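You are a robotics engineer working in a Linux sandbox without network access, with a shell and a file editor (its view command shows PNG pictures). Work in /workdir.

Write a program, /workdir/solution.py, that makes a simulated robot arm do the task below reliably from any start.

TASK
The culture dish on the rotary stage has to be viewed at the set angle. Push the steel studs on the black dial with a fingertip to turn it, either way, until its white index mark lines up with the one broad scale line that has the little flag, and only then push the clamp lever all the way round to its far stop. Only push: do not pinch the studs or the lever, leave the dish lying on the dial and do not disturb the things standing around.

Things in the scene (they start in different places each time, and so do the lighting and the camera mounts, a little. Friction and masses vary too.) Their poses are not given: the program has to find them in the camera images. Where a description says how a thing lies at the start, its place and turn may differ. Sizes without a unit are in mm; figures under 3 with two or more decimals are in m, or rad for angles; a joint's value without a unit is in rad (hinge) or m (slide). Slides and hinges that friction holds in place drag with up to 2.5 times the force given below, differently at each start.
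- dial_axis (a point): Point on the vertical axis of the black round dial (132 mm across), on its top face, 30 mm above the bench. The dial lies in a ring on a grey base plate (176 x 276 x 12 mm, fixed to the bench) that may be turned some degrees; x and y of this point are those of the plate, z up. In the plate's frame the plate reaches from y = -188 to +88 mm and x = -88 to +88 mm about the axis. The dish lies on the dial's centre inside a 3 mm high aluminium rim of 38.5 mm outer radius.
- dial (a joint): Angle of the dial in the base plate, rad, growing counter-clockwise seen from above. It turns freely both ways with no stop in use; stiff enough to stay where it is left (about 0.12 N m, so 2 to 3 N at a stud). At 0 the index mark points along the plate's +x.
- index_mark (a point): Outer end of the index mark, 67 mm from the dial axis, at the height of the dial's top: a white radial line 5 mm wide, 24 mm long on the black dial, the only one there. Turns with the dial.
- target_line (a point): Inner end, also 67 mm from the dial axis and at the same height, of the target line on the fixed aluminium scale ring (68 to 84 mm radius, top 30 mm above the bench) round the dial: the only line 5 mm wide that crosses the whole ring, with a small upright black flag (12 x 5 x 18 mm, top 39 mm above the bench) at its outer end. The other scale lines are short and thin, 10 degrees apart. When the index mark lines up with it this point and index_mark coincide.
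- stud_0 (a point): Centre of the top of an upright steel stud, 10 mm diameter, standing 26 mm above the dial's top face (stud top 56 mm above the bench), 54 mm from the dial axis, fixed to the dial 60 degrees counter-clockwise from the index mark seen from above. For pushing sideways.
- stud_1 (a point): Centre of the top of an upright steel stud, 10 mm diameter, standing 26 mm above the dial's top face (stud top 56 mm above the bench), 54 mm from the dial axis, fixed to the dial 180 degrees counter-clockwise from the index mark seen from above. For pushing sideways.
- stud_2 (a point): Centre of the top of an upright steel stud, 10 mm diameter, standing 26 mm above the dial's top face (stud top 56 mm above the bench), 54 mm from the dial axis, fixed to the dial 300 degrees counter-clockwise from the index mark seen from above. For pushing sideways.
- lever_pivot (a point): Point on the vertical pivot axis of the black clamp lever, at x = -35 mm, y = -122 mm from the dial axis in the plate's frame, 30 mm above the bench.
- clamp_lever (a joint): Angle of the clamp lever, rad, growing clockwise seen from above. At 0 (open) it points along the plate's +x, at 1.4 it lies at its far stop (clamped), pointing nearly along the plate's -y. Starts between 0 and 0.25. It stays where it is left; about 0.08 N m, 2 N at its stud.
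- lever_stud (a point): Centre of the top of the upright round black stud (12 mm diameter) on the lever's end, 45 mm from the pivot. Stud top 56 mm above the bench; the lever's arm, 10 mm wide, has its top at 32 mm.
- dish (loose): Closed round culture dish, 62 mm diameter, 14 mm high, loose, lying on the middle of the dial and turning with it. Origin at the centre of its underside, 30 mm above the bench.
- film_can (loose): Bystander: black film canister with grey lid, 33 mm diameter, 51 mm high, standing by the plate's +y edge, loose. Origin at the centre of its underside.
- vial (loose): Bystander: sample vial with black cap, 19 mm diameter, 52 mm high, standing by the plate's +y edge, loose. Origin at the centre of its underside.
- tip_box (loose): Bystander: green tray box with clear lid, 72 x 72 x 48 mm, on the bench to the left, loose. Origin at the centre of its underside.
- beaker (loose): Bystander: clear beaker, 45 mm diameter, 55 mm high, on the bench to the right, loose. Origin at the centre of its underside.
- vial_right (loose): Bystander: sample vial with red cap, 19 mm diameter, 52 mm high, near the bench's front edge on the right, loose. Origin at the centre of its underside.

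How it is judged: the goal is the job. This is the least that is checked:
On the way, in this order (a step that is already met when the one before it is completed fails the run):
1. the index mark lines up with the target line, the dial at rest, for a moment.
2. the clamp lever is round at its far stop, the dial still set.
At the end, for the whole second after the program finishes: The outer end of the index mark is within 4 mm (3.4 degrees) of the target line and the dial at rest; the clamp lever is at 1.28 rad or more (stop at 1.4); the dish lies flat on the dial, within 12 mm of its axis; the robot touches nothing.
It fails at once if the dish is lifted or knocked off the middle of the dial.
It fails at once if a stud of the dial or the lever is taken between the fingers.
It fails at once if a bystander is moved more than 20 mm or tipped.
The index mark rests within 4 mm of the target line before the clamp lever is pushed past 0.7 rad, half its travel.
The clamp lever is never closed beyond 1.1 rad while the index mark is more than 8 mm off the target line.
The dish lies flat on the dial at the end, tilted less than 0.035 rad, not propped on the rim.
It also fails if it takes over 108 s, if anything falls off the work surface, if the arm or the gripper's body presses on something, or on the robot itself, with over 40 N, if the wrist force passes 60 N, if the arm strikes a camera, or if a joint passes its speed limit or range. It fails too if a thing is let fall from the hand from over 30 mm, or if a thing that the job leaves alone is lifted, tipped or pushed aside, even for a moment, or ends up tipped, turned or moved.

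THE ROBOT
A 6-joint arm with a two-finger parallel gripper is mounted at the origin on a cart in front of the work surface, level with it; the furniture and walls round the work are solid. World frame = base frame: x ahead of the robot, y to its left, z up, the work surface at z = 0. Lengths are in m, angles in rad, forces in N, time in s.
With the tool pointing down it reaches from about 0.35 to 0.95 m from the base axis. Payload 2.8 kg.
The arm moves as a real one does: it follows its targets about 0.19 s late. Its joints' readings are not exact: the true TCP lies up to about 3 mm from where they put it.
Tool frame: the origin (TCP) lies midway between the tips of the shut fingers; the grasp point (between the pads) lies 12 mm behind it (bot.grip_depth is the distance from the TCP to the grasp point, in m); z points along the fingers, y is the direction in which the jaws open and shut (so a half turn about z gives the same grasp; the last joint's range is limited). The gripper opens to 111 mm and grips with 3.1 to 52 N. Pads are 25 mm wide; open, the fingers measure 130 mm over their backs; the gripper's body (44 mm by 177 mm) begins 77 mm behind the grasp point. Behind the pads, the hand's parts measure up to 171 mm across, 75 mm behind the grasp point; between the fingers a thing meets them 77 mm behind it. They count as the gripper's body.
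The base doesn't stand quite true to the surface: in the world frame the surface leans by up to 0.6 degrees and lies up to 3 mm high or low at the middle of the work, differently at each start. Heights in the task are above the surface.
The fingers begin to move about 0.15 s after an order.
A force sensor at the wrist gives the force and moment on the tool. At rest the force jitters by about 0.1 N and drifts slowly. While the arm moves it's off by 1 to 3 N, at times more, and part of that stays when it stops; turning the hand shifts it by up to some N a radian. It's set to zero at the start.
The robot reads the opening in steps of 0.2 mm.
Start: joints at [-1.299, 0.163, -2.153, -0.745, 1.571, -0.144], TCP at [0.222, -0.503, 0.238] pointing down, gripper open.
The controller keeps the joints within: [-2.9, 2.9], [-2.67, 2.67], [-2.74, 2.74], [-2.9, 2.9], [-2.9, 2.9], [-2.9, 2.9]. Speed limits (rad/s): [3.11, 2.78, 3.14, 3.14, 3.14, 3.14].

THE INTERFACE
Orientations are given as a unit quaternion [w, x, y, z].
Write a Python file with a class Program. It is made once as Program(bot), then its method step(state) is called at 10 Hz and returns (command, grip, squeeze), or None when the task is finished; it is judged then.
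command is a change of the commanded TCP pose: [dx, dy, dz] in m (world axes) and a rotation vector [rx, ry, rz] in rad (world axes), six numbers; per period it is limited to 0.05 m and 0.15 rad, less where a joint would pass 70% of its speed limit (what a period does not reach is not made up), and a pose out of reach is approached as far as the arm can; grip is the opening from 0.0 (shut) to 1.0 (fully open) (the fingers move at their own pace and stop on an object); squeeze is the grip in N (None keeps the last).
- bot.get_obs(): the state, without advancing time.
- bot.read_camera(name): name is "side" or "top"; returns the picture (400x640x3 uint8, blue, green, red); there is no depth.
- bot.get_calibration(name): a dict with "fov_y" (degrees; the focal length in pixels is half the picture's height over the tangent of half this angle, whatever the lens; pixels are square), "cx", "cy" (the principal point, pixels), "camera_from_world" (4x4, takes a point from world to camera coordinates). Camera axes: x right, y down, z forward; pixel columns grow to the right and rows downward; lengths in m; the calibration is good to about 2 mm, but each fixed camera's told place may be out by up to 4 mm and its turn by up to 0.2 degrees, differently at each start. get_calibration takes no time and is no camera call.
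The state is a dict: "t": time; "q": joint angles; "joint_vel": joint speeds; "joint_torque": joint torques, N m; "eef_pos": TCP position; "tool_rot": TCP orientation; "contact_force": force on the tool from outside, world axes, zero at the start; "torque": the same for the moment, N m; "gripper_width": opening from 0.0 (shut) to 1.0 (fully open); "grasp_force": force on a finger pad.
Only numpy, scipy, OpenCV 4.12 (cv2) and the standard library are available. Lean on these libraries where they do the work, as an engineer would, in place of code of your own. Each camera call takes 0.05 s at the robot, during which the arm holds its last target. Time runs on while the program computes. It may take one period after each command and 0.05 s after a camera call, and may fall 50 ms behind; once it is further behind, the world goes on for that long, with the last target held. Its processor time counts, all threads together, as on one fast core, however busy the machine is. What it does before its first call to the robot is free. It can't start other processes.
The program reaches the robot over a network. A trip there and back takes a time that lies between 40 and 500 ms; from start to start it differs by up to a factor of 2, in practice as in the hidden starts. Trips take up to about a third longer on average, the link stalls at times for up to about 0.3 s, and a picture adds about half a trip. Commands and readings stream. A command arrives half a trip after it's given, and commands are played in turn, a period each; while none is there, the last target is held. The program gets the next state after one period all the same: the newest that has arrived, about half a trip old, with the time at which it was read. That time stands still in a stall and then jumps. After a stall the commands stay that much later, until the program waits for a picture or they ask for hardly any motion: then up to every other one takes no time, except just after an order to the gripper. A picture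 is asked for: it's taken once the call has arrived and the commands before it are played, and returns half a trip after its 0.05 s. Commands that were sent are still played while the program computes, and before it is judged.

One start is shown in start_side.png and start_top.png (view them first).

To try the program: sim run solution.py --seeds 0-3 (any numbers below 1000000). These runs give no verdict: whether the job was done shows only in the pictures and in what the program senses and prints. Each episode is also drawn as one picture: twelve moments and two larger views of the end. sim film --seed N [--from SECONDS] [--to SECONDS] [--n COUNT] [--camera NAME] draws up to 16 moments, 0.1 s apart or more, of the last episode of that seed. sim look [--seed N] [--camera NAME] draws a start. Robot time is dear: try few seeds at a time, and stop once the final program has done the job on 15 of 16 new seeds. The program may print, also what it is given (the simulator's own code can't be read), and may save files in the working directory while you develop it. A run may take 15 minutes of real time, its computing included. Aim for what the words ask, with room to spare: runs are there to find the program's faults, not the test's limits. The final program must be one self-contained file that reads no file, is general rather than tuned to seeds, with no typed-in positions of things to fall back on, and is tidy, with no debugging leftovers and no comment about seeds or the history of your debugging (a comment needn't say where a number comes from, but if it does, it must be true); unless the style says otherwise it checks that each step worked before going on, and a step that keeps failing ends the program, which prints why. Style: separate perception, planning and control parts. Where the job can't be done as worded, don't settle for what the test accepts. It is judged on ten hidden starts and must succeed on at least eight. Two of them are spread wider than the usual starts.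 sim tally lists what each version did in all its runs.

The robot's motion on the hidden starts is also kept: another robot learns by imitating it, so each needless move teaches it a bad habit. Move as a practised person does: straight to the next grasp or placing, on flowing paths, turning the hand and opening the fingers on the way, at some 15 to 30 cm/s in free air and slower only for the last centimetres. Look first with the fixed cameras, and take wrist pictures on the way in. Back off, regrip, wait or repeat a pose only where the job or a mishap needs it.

View /workdir/start_side.png

View /workdir/start_top.png

```bash
cd /workdir; ls -la; sim --help; sim run --help; sim look --help; nproc; python -V
```

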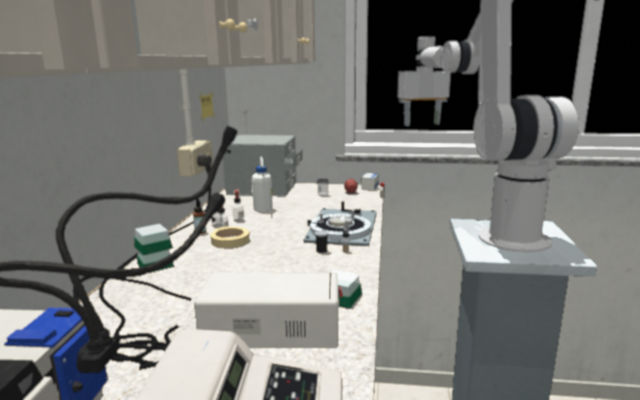

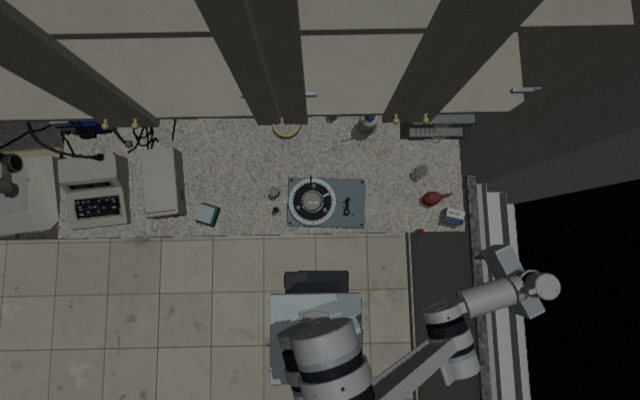

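```text
total 656
drwxr-xr-x  3 agent agent   4096 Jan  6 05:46 .
drwxr-xr-x 23 root  root    4096 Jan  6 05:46 ..
drwxr-xr-x  2 agent agent   4096 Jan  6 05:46 pics
-rw-r--r--  1 agent agent 277832 Jan  1  1970 start_side.png
-rw-r--r--  1 agent agent 378643 Jan  1  1970 start_top.png
usage: sim [-h] {run,look,film,tally} ...

positional arguments:
  {run,look,film,tally}

options:
  -h, --help            show this help message and exit
usage: sim run [-h] [--seeds SEEDS] [--film] program

positional arguments:
  program

options:
  -h, --help     show this help message and exit
  --seeds SEEDS
  --film
usage: sim look [-h] [--seed SEED] [--camera CAMERA]

options:
  -h, --help       show this help message and exit
  --seed SEED
  --camera CAMERA
4
Python 3.13.15
```

```bash
cd /workdir; mkdir -p data; cat > probe.py <<'E'
import numpy as np, cv2, pickle, time, os
class Program:
    def __init__(s,bot):
        s.bot=bot
        d={'obs':bot.get_obs()}
        for n in('top','side'):
            d[n+'_cal']=bot.get_calibration(n)
            d[n]=[bot.read_camera(n) for i in range(3)]
        print(d['obs'],d['top_cal'],d['side_cal'],bot.grip_depth,bot.get_obs()['t'],[a for a in dir(bot) if a[0]!='_'])
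        pickle.dump(d,open('/workdir/data/p_%d.pkl'%(time.time()*1000),'wb'))
    def step(s,st): return None
E
sim run probe.py --seeds 0-1; ls data pics; time sim look --seed 2 --camera top; ls pics
```

```text
seed 0: ran (2.87 s)
  peaks (forces smoothed over 0.04 s; joint_speed as a share of its limit): {'wrist_N': 0.02, 'joint_speed': 0.0}
  printed:
    {'t': 0.0, 'q': array([-1.29942721,  0.16306358, -2.1537774 , -0.74448107,  1.57079851,
           -0.14447472]), 'joint_vel': array([ 0.00162361, -0.00093422, -0.00339202, -0.00176301, -0.00283835,
           -0.0002801 ]), 'joint_torque': array([-6.41046289e-02, -3.00985031e+01,  1.67022416e+01, -4.37139174e+00,
            2.52373656e-03,  1.65071723e-03]), 'eef_pos': array([ 0.22202151, -0.50272611,  0.23786794]), 'tool_rot': array([-5.17464609e-04,  8.37842806e-01, -5.45911001e-01, -5.86028815e-04]), 'contact_force': array([0., 0., 0.]), 'torque': array([-8.48443154e-05, -1.19378662e-03,  7.22133944e-04]), 'grasp_force': 0.0, 'gripper_width': 0.9998377793799567} {'fov_y': 55.252131409812975, 'cx': 318.39888183201913, 'cy': 193.0143780730891, 'camera_from_world': array([[ 0.00406806, -0.99998586, -0.0034244 , -0.01380057],
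           [-0.99198374, -0.00360295, -0.12631422,  0.49924234],
           [ 0.12630009,  0.00391081, -0.99198437,  1.31828796],
           [ 0.        ,  0.        ,  0.        ,  1.        ]])} {'fov_y': 46.09292241018412, 'cx': 329.2813327713921, 'cy': 205.07006059499759, 'camera_from_world': array([[-0.99338031, -0.11387709, -0.0150854 ,  0.47056372],
           [-0.01773645,  0.28180029, -0.95930914,  0.08531069],
           [ 0.1134944 , -0.95269124, -0.28195463,  1.26151188],
           [ 0.        ,  0.        ,  0.        ,  1.        ]])} 0.0115 1.4917 ['PlanningError', 'get_calibration', 'get_obs', 'grip_depth', 'read_camera']
seed 1: ran (3.28 s)
  peaks (forces smoothed over 0.04 s; joint_speed as a share of its limit): {'wrist_N': 0.02, 'joint_speed': 0.0}
  printed:
    {'t': 0.0, 'q': array([-1.29939842,  0.16309696, -2.15382463, -0.74451633,  1.57080553,
           -0.14438287]), 'joint_vel': array([-0.00070322,  0.0005433 , -0.00267577, -0.00046267,  0.0036323 ,
            0.00239067]), 'joint_torque': array([ 1.81105703e-01, -2.28088984e+01,  2.23964648e+01, -4.36743765e+00,
            1.50905891e-02,  3.82833237e-03]), 'eef_pos': array([ 0.22203326, -0.50270386,  0.23783501]), 'tool_rot': array([-5.35046073e-04,  8.37825577e-01, -5.45937409e-01, -6.00757667e-04]), 'contact_force': array([0., 0., 0.]), 'torque': array([0.01383667, 0.00922391, 0.00521381]), 'grasp_force': 0.0, 'gripper_width': 0.9998377793799567} {'fov_y': 55.252131409812975, 'cx': 318.39888183201913, 'cy': 193.0143780730891, 'camera_from_world': array([[-0.01924266, -0.99979239,  0.00670084, -0.02279262],
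           [-0.99542433,  0.01853032, -0.09373917,  0.46898832],
           [ 0.09359554, -0.00847397, -0.99557424,  1.32791762],
           [ 0.        ,  0.        ,  0.        ,  1.        ]])} {'fov_y': 46.09292241018412, 'cx': 329.2813327713921, 'cy': 205.07006059499759, 'camera_from_world': array([[-9.95157176e-01, -9.82963867e-02, -1.25752152e-04,
             4.67227745e-01],
           [-2.91976003e-02,  2.96818950e-01, -9.54487303e-01,
             7.96402293e-02],
           [ 9.38599786e-02, -9.49861217e-01, -2.98251527e-01,
             1.28123479e+00],
           [ 0.00000000e+00,  0.00000000e+00,  0.00000000e+00,
             1.00000000e+00]])} 0.0115 1.8833 ['PlanningError', 'get_calibration', 'get_obs', 'grip_depth', 'read_camera']
2 run
data:
p_1799214427640.pkl
p_1799214427706.pkl

pics:
picture: /workdir/pics/look_1.png
look_1.png

real	0m2.502s
user	0m0.034s
sys	0m0.008s
```

```bash
cd /workdir; cat > view.py <<'E'
import pickle,glob,cv2,numpy as np,sys
def proj(cal,P):
    T=cal['camera_from_world'];f=200/np.tan(np.radians(cal['fov_y'])/2)
    p=P@T[:3,:3].T+T[:3,3]
    return np.stack([f*p[...,0]/p[...,2]+cal['cx'],f*p[...,1]/p[...,2]+cal['cy']],-1)
rows=[]
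for fn in sorted(glob.glob('data/p_*.pkl'))[int(sys.argv[1]):int(sys.argv[2])]:
    d=pickle.load(open(fn,'rb'));r=[]
    for n in('top','side'):
        print(np.linalg.inv(d[n+'_cal']['camera_from_world'])[:3,3], np.std(d[n][0].astype(float)-d[n][1])/1.414)
        u,v=proj(d[n+'_cal'],np.array([.47,-.03,.03])).astype(int)
        r.append(cv2.resize(d[n][0][v-40:v+40,u-60:u+60],None,fx=7,fy=7,interpolation=cv2.INTER_CUBIC))
    rows.append(np.hstack(r))
cv2.imwrite('v.png',np.vstack(rows))
E
python view.py 0 2; ls -R run* pics; sim tally
```

View /workdir/v.png

```text
[ 0.32879654 -0.0171572   1.3707352 ] 1.5990933241035006
[0.32578731 1.23137717 0.44462708] 0.5477408859511569
[ 0.34211662 -0.02022566  1.36615588] 1.6544638566470868
[0.34703368 1.23928331 0.45820458] 0.5404008956621404
pics:
look_1.png
version 1, probe.py: 2 runs, on seeds 0-1; peak wrist force 0 N, highest fall 0 mm, largest shift of a thing to be left alone 0 mm
The program as it stands hasn't run.
ls: cannot access 'run*': No such file or directory
```

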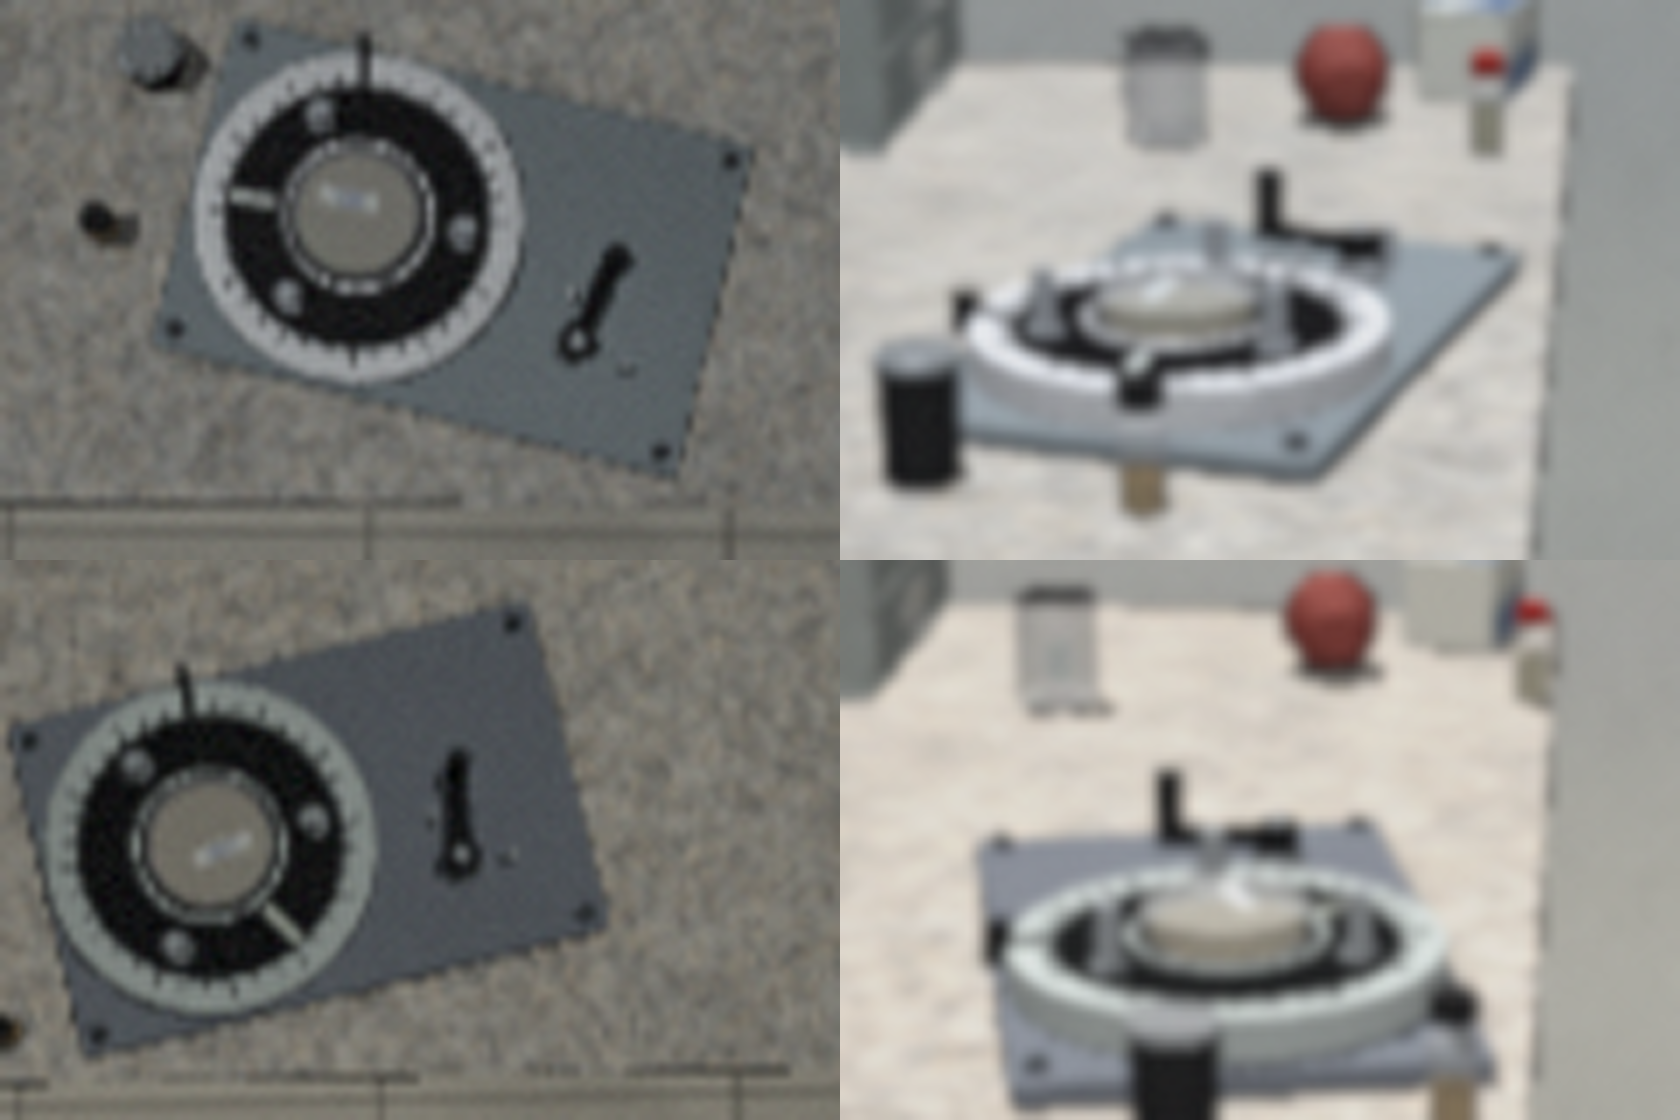

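```bash
cd /workdir; sed -i 's/range(3)/range(1)/; /print(d/d' probe.py; sed -i "s/, np.std(d.*/)/" view.py; for s in 2 3 4 5 6 7 8 9 10 11 12 13; do sim run probe.py --seeds $s | head -1; done
cat > view2.py <<'E'
import pickle,glob,cv2,numpy as np,sys
from view import proj
E
sed -i 's/fx=7,fy=7/fx=3,fy=3/; s/v-40:v+40,u-60:u+60/v-45:v+45,u-70:u+70/; s/np.vstack(rows)/np.hstack([np.vstack(rows[:len(rows)\/\/2]),np.vstack(rows[len(rows)\/\/2:])])/' view.py; rm view2.py; python view.py 2 14
```

View /workdir/v.png

```text
seed 2: ran (1.74 s)
seed 3: ran (1.97 s)
seed 4: ran (1.89 s)
seed 5: ran (1.82 s)
seed 6: ran (1.87 s)
seed 7: ran (1.92 s)
seed 8: ran (1.72 s)
seed 9: ran (1.94 s)
seed 10: ran (1.86 s)
seed 11: ran (1.93 s)
seed 12: ran (1.87 s)
seed 13: ran (1.97 s)
[ 0.31287966 -0.03719433  1.39076256]
[0.34696197 1.22958111 0.46049583]
[ 0.31706119 -0.03207988  1.38306239]
[0.32092281 1.22810768 0.44860395]
[ 0.34060243 -0.02006976  1.3663776 ]
[0.33505411 1.24180328 0.46001725]
[ 0.30663984 -0.0338867   1.39111408]
[0.3553771  1.22519023 0.45257474]
[ 0.3249759  -0.04357568  1.39498119]
[0.33266996 1.22609318 0.46324072]
[ 0.32625102 -0.02204852  1.36202314]
[0.32596649 1.21017966 0.43866921]
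[ 0.31010526 -0.01337231  1.38220779]
[0.35633276 1.24341444 0.44964591]
[ 0.31204769 -0.02287814  1.3883666 ]
[0.34781548 1.2150273  0.43823981]
[ 0.32833344 -0.02975559  1.39765024]
[0.34345619 1.25070155 0.44078414]
[ 0.30309529 -0.01890574  1.3587578 ]
[0.32857934 1.23275281 0.43033792]
[ 0.30286294 -0.02323686  1.39456462]
[0.34634986 1.22325333 0.44752303]
[ 0.33812894 -0.04041159  1.37100872]
[0.35536049 1.21484946 0.44176434]
```

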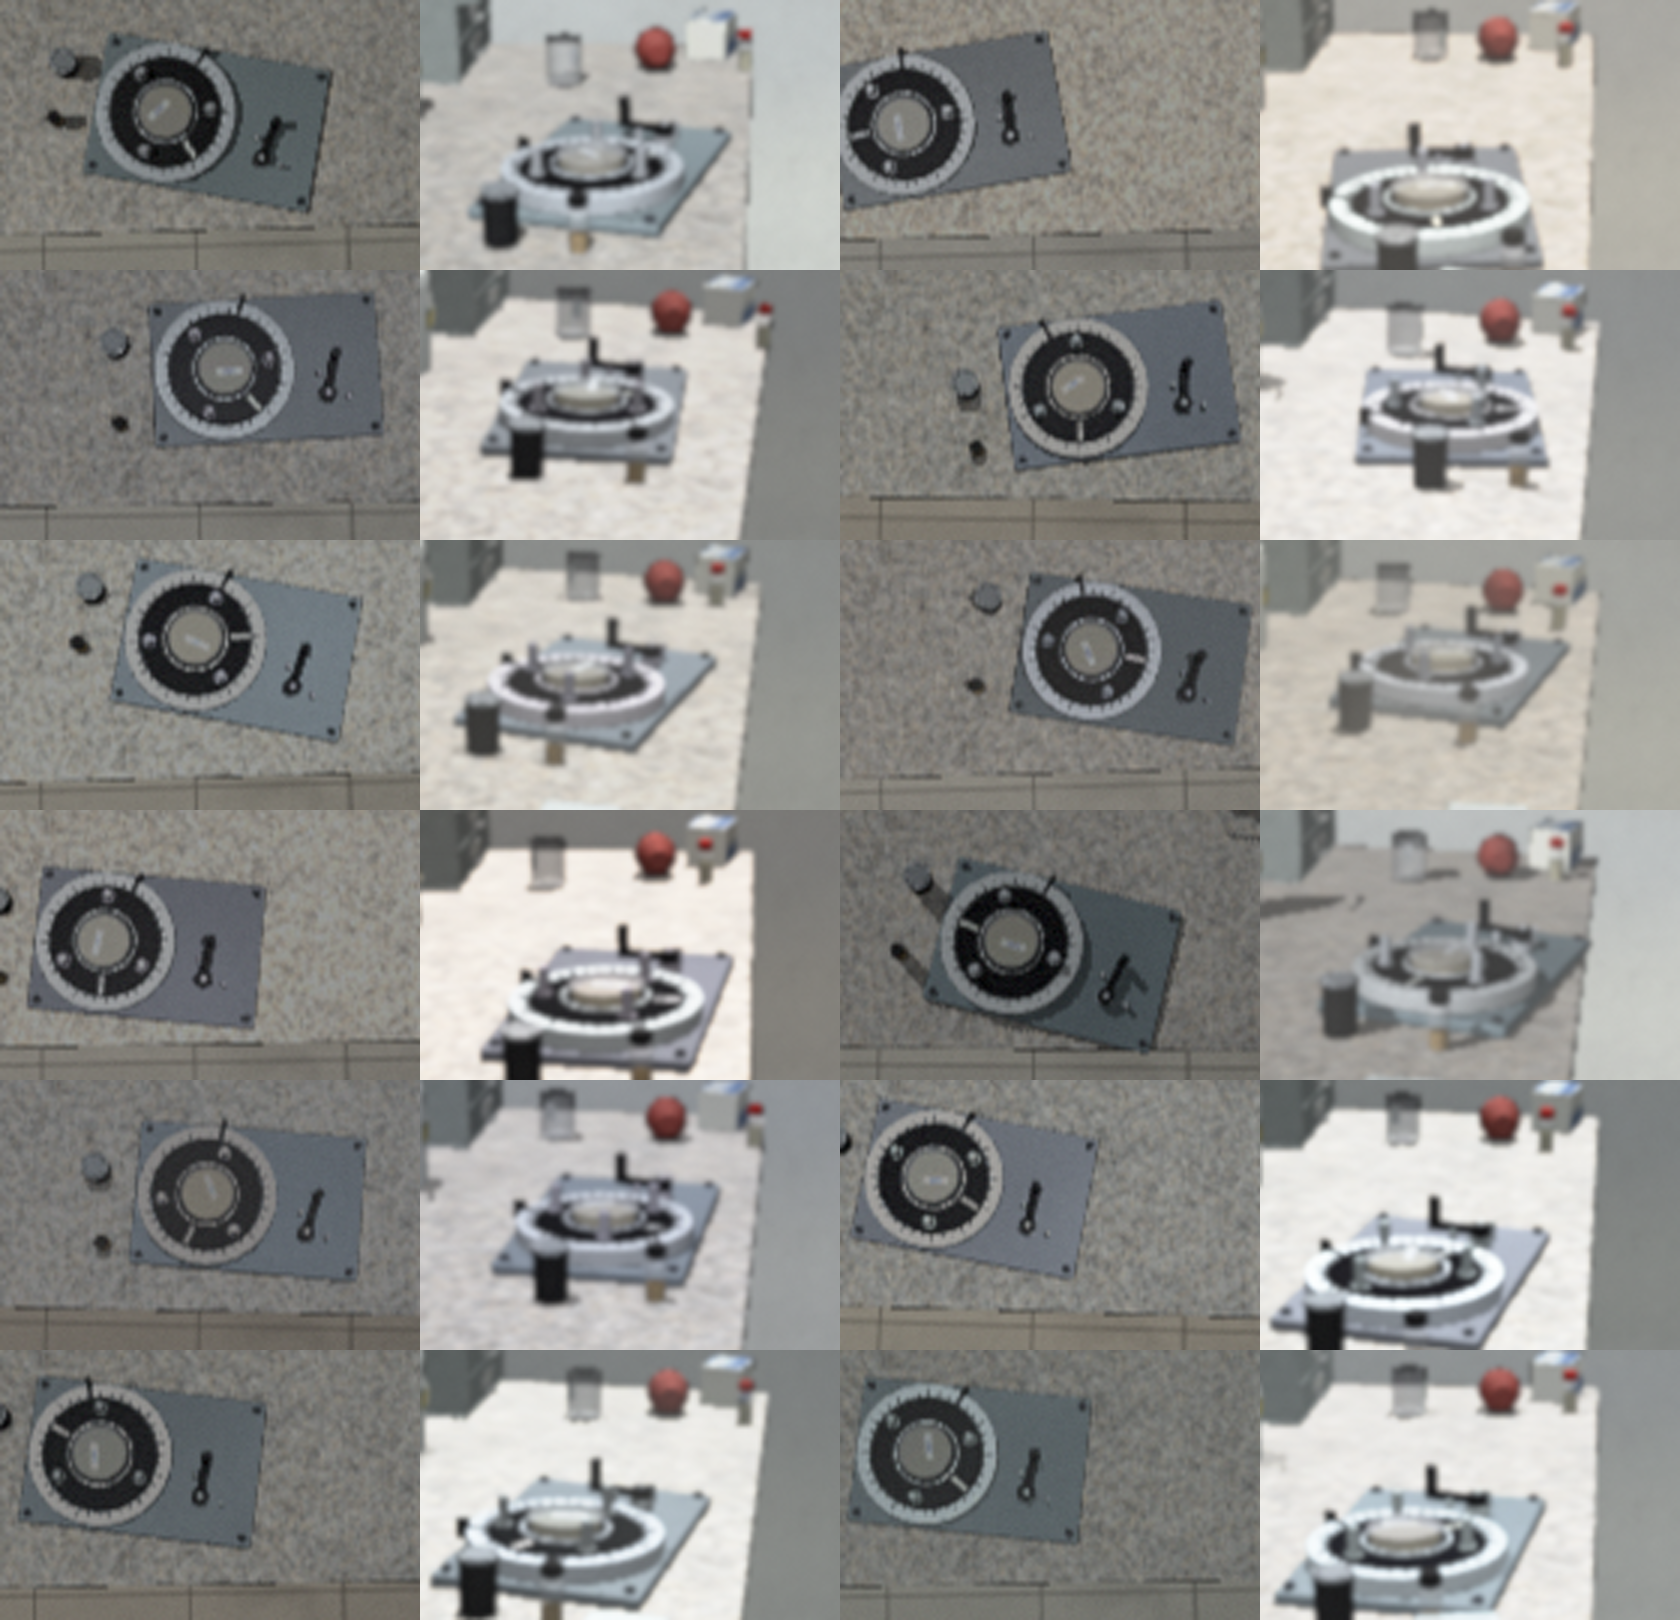

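```bash
cd /workdir; cat > rect.py <<'E'
import pickle,glob,cv2,numpy as np
from per import *
ims=[]
for fn in sorted(glob.glob('data/p_*.pkl')):
    d=pickle.load(open(fn,'rb'));v=View(d['top'][0],d['top_cal'])
    import time;t=time.process_time()
    s=find_stage(v);print(s,round(time.process_time()-t,3))
    ys,xs=np.meshgrid(np.arange(.1,-.2,-.0007),np.arange(.1,-.1,-.0007))
    c,sn=np.cos(s.yaw),np.sin(s.yaw)
    P=np.stack([c*xs-sn*ys,sn*xs+c*ys],-1)+s.axis
    im=v.sample(P,.03);im=cv2.cvtColor(np.clip(im*255/np.percentile(im,99.8),0,255).astype('u1'),cv2.COLOR_GRAY2BGR)
    def mark(p,z,col):
        C=np.linalg.inv(d['top_cal']['camera_from_world'])[:3,3]
        p=C[:2]+(p-C[:2])*(C[2]-.03)/(C[2]-z)-s.axis
        x,y=c*p[0]+sn*p[1],-sn*p[0]+c*p[1]
        cv2.circle(im,(int(round((.1-y)/.0007)),int(round((.1-x)/.0007))),2,col,-1)
    for r in(.045,.065):mark(s.axis+r*unit(s.index),.03,(0,0,255))
    for r in(.07,.083):mark(s.axis+r*unit(s.target),.03,(0,255,0))
    for k in(1,3,5):mark(s.axis+.054*unit(s.index+k*np.pi/3),.056,(255,0,0))
    mark(s.pivot,.033,(0,0,255));mark(s.pivot+.045*unit(s.yaw-s.lever),.056,(0,255,255))
    for x in(-.088,.088):
        for y in(-.188,.088): mark(s.axis+rotate(np.array([x,y]),s.yaw),.012,(255,0,255))
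    ims.append(im)
while len(ims)%4: ims.append(ims[0]*0)
cv2.imwrite('v.png',np.vstack([np.hstack(ims[i:i+4]) for i in range(0,len(ims),4)][-5:]))
E
cat > per.py <<'E'
from dataclasses import dataclass

import cv2
import numpy as np
from scipy.ndimage import gaussian_filter1d
from scipy.optimize import least_squares
from scipy.spatial.transform import Rotation

# The stage, in m and rad; heights are above the bench.
DIAL_TOP = 0.030
DIAL_EDGE = 0.067
STUD_TOP = 0.056
STUD_ORBIT = 0.054
STUD_RADIUS = 0.005
PLATE_TOP = 0.012
PLATE_X = (-0.088, 0.088)
PLATE_Y = (-0.188, 0.088)
LEVER_PIVOT = np.array([-0.035, -0.122])
LEVER_TOP = 0.032
LEVER_LENGTH = 0.045
LEVER_STUD_RADIUS = 0.006
LEVER_STOP = 1.4


class StepFailed(Exception):
    """A step of the job did not work."""


def unit(angle):
    return np.stack([np.cos(angle), np.sin(angle)], axis=-1)


def rotate(xy, angle):
    """Turn plane points by an angle; both broadcast."""
    c, s = np.cos(angle), np.sin(angle)
    x, y = xy[..., 0], xy[..., 1]
    return np.stack([c * x - s * y, s * x + c * y], axis=-1)


def wrap(angle):
    return (angle + np.pi) % (2 * np.pi) - np.pi


# ---------------------------------------------------------------- perception

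@dataclass
class Stage:
    """The stage as seen: world x, y and world headings."""
    axis: np.ndarray
    yaw: float
    index: float
    target: float
    lever: float

    @property
    def pivot(self):
        return self.axis + rotate(LEVER_PIVOT, self.yaw)


class View:
    """A camera picture that is read at world points."""

    def __init__(self, picture, calibration):
        self.grey = cv2.cvtColor(picture.astype(np.float32), cv2.COLOR_BGR2GRAY)
        focal = picture.shape[0] / 2 / np.tan(np.radians(calibration["fov_y"]) / 2)
        intrinsics = np.array([[focal, 0, calibration["cx"]], [0, focal, calibration["cy"]], [0, 0, 1]])
        self.projection = intrinsics @ np.asarray(calibration["camera_from_world"])[:3]

    def sample(self, xy, z):
        """Brightness at a two-dimensional array of points in the plane at height z."""
        p = xy @ self.projection[:, :2].T + z * self.projection[:, 2] + self.projection[:, 3]
        pixels = (p[..., :2] / p[..., 2:]).astype(np.float32)
        return cv2.remap(self.grey, pixels, None, cv2.INTER_CUBIC, borderMode=cv2.BORDER_REPLICATE)

    def polar(self, centre, angles, radii, z=DIAL_TOP):
        """Brightness round a centre: a row per angle, a column per radius."""
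        return self.sample(centre + unit(angles)[:, None] * radii[:, None], z)


def locate_dial(view):
    """The dial's axis: match the black dial in its bright ring, then fit the edge between them."""
    cell = 0.003
    grid = np.stack(np.meshgrid(np.arange(0.2, 0.9, cell), np.arange(-0.55, 0.55, cell), indexing="ij"), axis=-1)
    radius = np.hypot(*np.mgrid[-28:29, -28:29]) * cell
    template = np.select([radius < 0.031, radius < 0.040, radius < DIAL_EDGE, radius < 0.084],
                         [0.6, 0.4, 0.0, 1.0], 0.55).astype(np.float32)
    scores = cv2.matchTemplate(view.sample(grid, DIAL_TOP), template, cv2.TM_CCOEFF_NORMED)
    _, score, _, (column, row) = cv2.minMaxLoc(scores)
    if score < 0.5:
        raise StepFailed("the dial is not in the top picture")
    axis = grid[row + 28, column + 28]

    angles = np.radians(np.arange(0, 360, 2.0))
    radii = np.arange(0.058, 0.0781, 0.0005)
    for _ in range(2):
        rise = np.maximum(np.diff(view.polar(axis, angles, radii), axis=1), 0) ** 2 + 1e-9
        edge = rise @ (radii[1:] + radii[:-1]) / 2 / rise.sum(axis=1)
        fit = least_squares(lambda p: unit(angles) @ p[:2] + p[2] - edge, [0, 0, DIAL_EDGE],
                            loss="cauchy", f_scale=0.0005)
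        axis = axis + fit.x[:2]
    return axis


def find_radial_line(view, axis, radii, polarity, angles):
    """Heading and contrast of the strongest 5 mm line that spans all the radii.

    polarity is +1 for a bright line and -1 for a dark one. The line must stand out from both
    of its sides, so that the edge of a shadow or of the hand does not count.
    """
    step = angles[1] - angles[0]
    flank = 0.008 / radii.mean()
    line, left, right = (polarity * view.polar(axis, angles + a, radii) for a in (0, flank, -flank))
    contrast = gaussian_filter1d(line - np.maximum(left, right), 0.02 / step, axis=0).min(axis=1)
    heading = angles[np.argmax(contrast)]
    offsets = np.linspace(-flank, flank, 41)
    for _ in range(3):
        profile = polarity * view.polar(axis, heading + offsets, radii).mean(axis=1)
        floor = max(profile[:20].min(), profile[21:].min())
        weight = np.maximum(profile - (0.7 * floor + 0.3 * profile.max()), 0) + 1e-9
        heading += np.average(offsets, weights=weight)
    return wrap(heading), contrast.max()


ALL_ROUND = np.radians(np.arange(-180, 180, 0.5))
INDEX_RADII = np.linspace(0.046, 0.062, 9)
TARGET_RADII = np.linspace(0.073, 0.081, 5)


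def find_plate_yaw(view, axis):
    """The plate's turn, from its outline and the dark hub of the lever."""
    along = np.linspace(0, 1, 30)
    (x0, x1), (y0, _) = PLATE_X, PLATE_Y
    sides = [((x0, -0.06), (x0, y0), (-1, 0)), ((x1, -0.06), (x1, y0), (1, 0)), ((x0, y0), (x1, y0), (0, -1))]
    yaws = np.radians(np.arange(-60, 60, 0.25))[:, None]

    def read(points, z):
        return view.sample(axis + rotate(points, yaws), z).mean(axis=1)

    hub = read(LEVER_PIVOT + 0.008 * unit(along * 2 * np.pi), LEVER_TOP)
    around = read(LEVER_PIVOT + 0.020 * unit(along * 2 * np.pi), LEVER_TOP)
    score = 2 * (around - hub)
    for start, end, normal in sides:
        points, out = np.linspace(start, end, len(along)), 0.003 * np.array(normal)
        score += np.abs(read(points + out, PLATE_TOP) - read(points - out, PLATE_TOP))
    return yaws[np.argmax(gaussian_filter1d(score, 3)), 0]


def find_lever_angle(view, pivot, yaw):
    """The lever's joint angle, from its black arm and stud."""
    angles = np.arange(-0.15, LEVER_STOP + 0.15, 0.01)
    arm = view.polar(pivot, yaw - angles, np.linspace(0.018, 0.046, 15), LEVER_TOP).mean(axis=1)
    stud = view.polar(pivot, yaw - angles, np.linspace(0.042, 0.048, 3), STUD_TOP).mean(axis=1)
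    return float(np.clip(angles[np.argmin(gaussian_filter1d(2 * arm + stud, 6))], 0, LEVER_STOP))


def find_stage(view):
    axis = locate_dial(view)
    ring, dial = np.median(view.polar(axis, ALL_ROUND, np.array([0.078, 0.054])), axis=0)
    index, index_contrast = find_radial_line(view, axis, INDEX_RADII, +1, ALL_ROUND)
    target, target_contrast = find_radial_line(view, axis, TARGET_RADII, -1, ALL_ROUND)
    print(index_contrast/(ring-dial),target_contrast/(ring-dial))
    yaw = find_plate_yaw(view, axis)
    lever = find_lever_angle(view, axis + rotate(LEVER_PIVOT, yaw), yaw)
    return Stage(axis, yaw, index, target, lever)
E
python rect.py | sed 's/np.float64//g'
```

View /workdir/v.png

```text
0.5524966 0.5648169
Stage(axis=array([0.50501291, 0.0052952 ]), yaw=(-0.2399827721492203), index=(1.3980265567750765), target=(-0.042189887255086767), lever=0.22000000000000033) 0.03
0.8041566 0.59150434
Stage(axis=array([0.47188881, 0.08015211]), yaw=(0.2181661564992912), index=(-2.4071526046931835), target=(0.13970532464432361), lever=0.15000000000000027) 0.034
0.8611037 0.5137549
Stage(axis=array([0.50257002, 0.02447512]), yaw=(-0.2007128639793479), index=(-2.5901650050246725), target=(-0.6081519302212812), lever=0.26000000000000034) 0.038
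0.77329093 0.5877543
Stage(axis=array([ 0.51682697, -0.04481565]), yaw=(0.039269908169872414), index=(-2.434124373390825), target=(-0.25574656650005156), lever=0.20000000000000032) 0.041
0.6806998 0.5764643
Stage(axis=array([ 0.51505356, -0.0107151 ]), yaw=(-0.20943951023931956), index=(-1.5385732601776543), target=(-0.5054327682825495), lever=0.14000000000000026) 0.022
0.6691133 0.652923
Stage(axis=array([0.48076707, 0.09768311]), yaw=(-0.1090830782496456), index=(3.0440509729226495), target=(-0.5073463985744926), lever=0.06000000000000019) 0.025
0.62519467 0.65988314
Stage(axis=array([ 0.49772356, -0.02248126]), yaw=(-0.06544984694978735), index=(2.756508681014026), target=(-0.21689147869255887), lever=0.22000000000000033) 0.024
0.6465905 0.6593884
Stage(axis=array([0.51283654, 0.10077961]), yaw=(-0.13962634015954636), index=(1.0120849011633988), target=(0.15550392890308196), lever=0.05000000000000018) 0.025
0.46264264 0.5781201
Stage(axis=array([0.49057261, 0.1461886 ]), yaw=(0.13962634015954636), index=(1.7839684733793781), target=(0.028992035550915674), lever=0.09000000000000022) 0.024
0.6331548 0.5803007
Stage(axis=array([ 0.49610237, -0.06090431]), yaw=(0.1265363707695889), index=(-3.0851909275950335), target=(0.5135539582997648), lever=0.15000000000000027) 0.023
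0.6615825 0.52380246
Stage(axis=array([ 0.50360183, -0.07918094]), yaw=(-0.17889624832941878), index=(-1.7836377364168796), target=(0.12504045223710092), lever=0.10000000000000023) 0.023
0.7264885 0.39867273
Stage(axis=array([0.47524925, 0.01918227]), yaw=(-0.23561944901923448), index=(1.2005137859847483), target=(-0.5717997587896222), lever=0.23000000000000034) 0.022
0.6121934 0.57032657
Stage(axis=array([0.51317413, 0.11570614]), yaw=(-0.16580627893946132), index=(-2.1576951286542574), target=(-0.4992130843360405), lever=0.020000000000000157) 0.024
0.7326038 0.63015026
Stage(axis=array([0.51506775, 0.11894812]), yaw=(-0.11780972450961724), index=(-2.337477788544919), target=(-0.5597517282313413), lever=0.12000000000000025) 0.023
```

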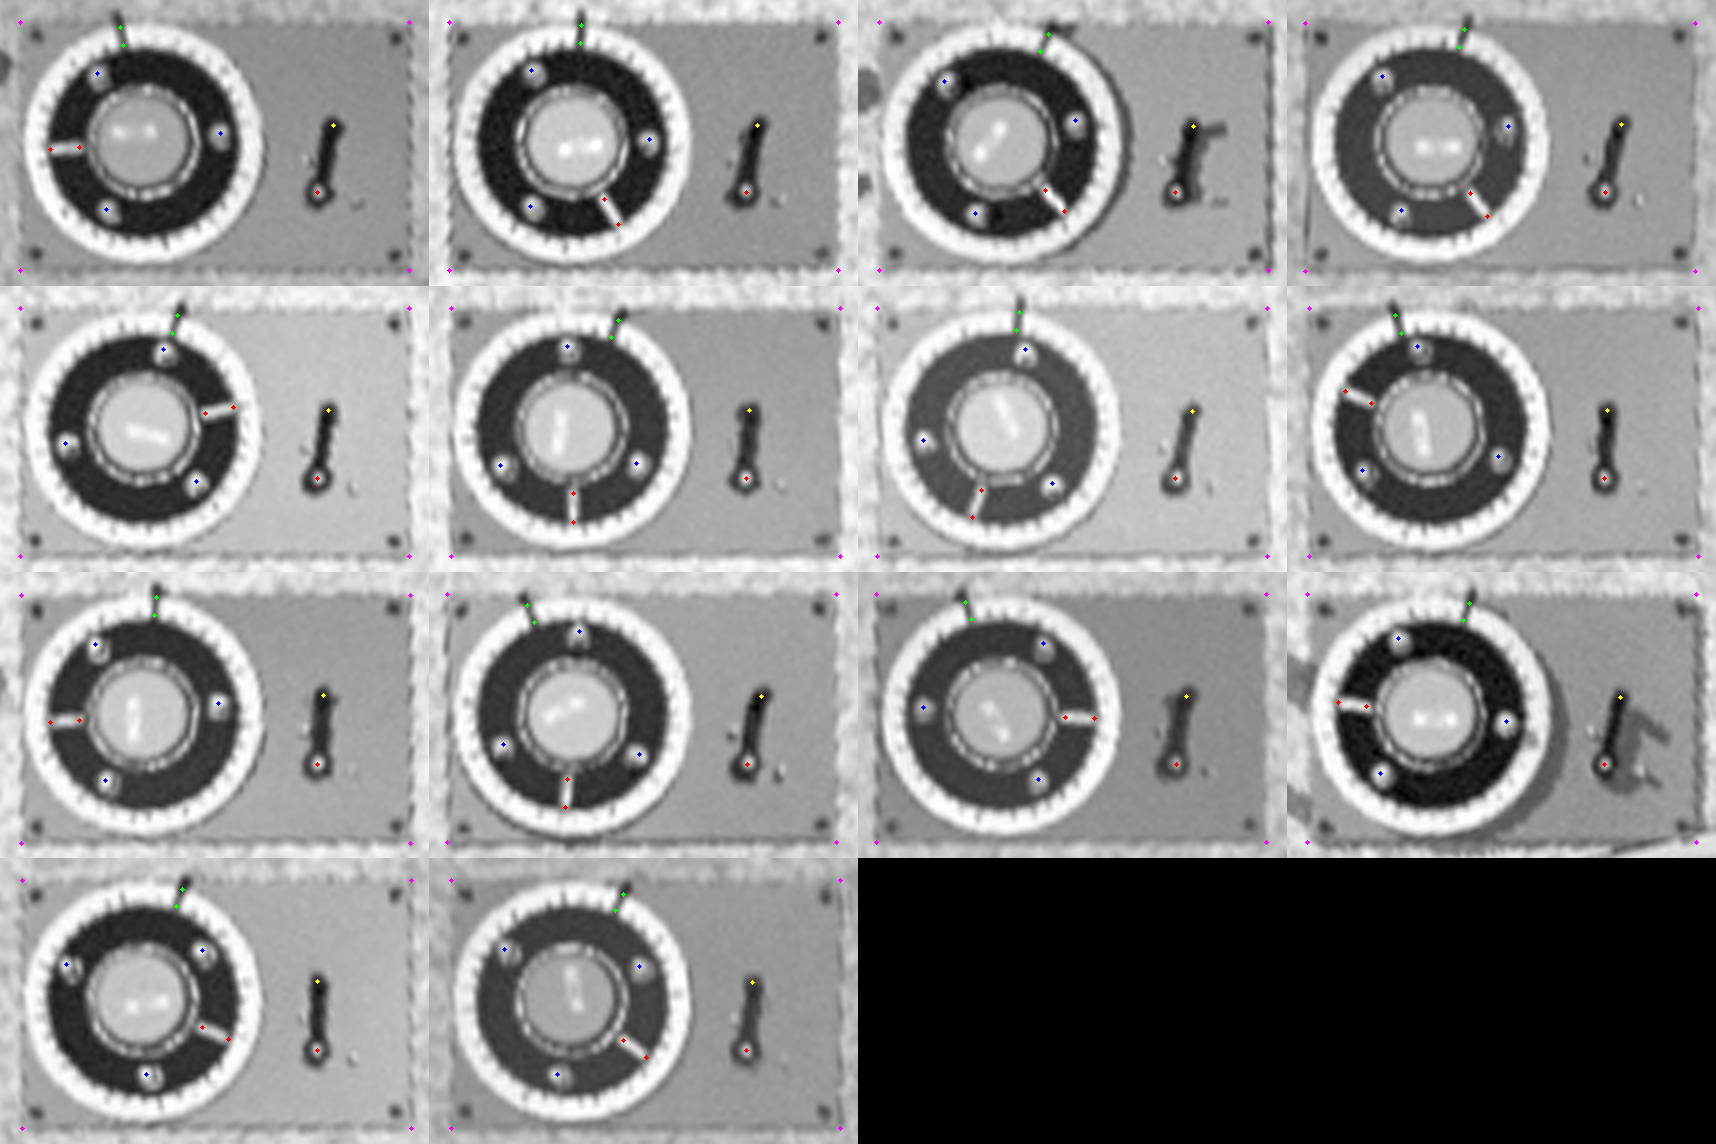

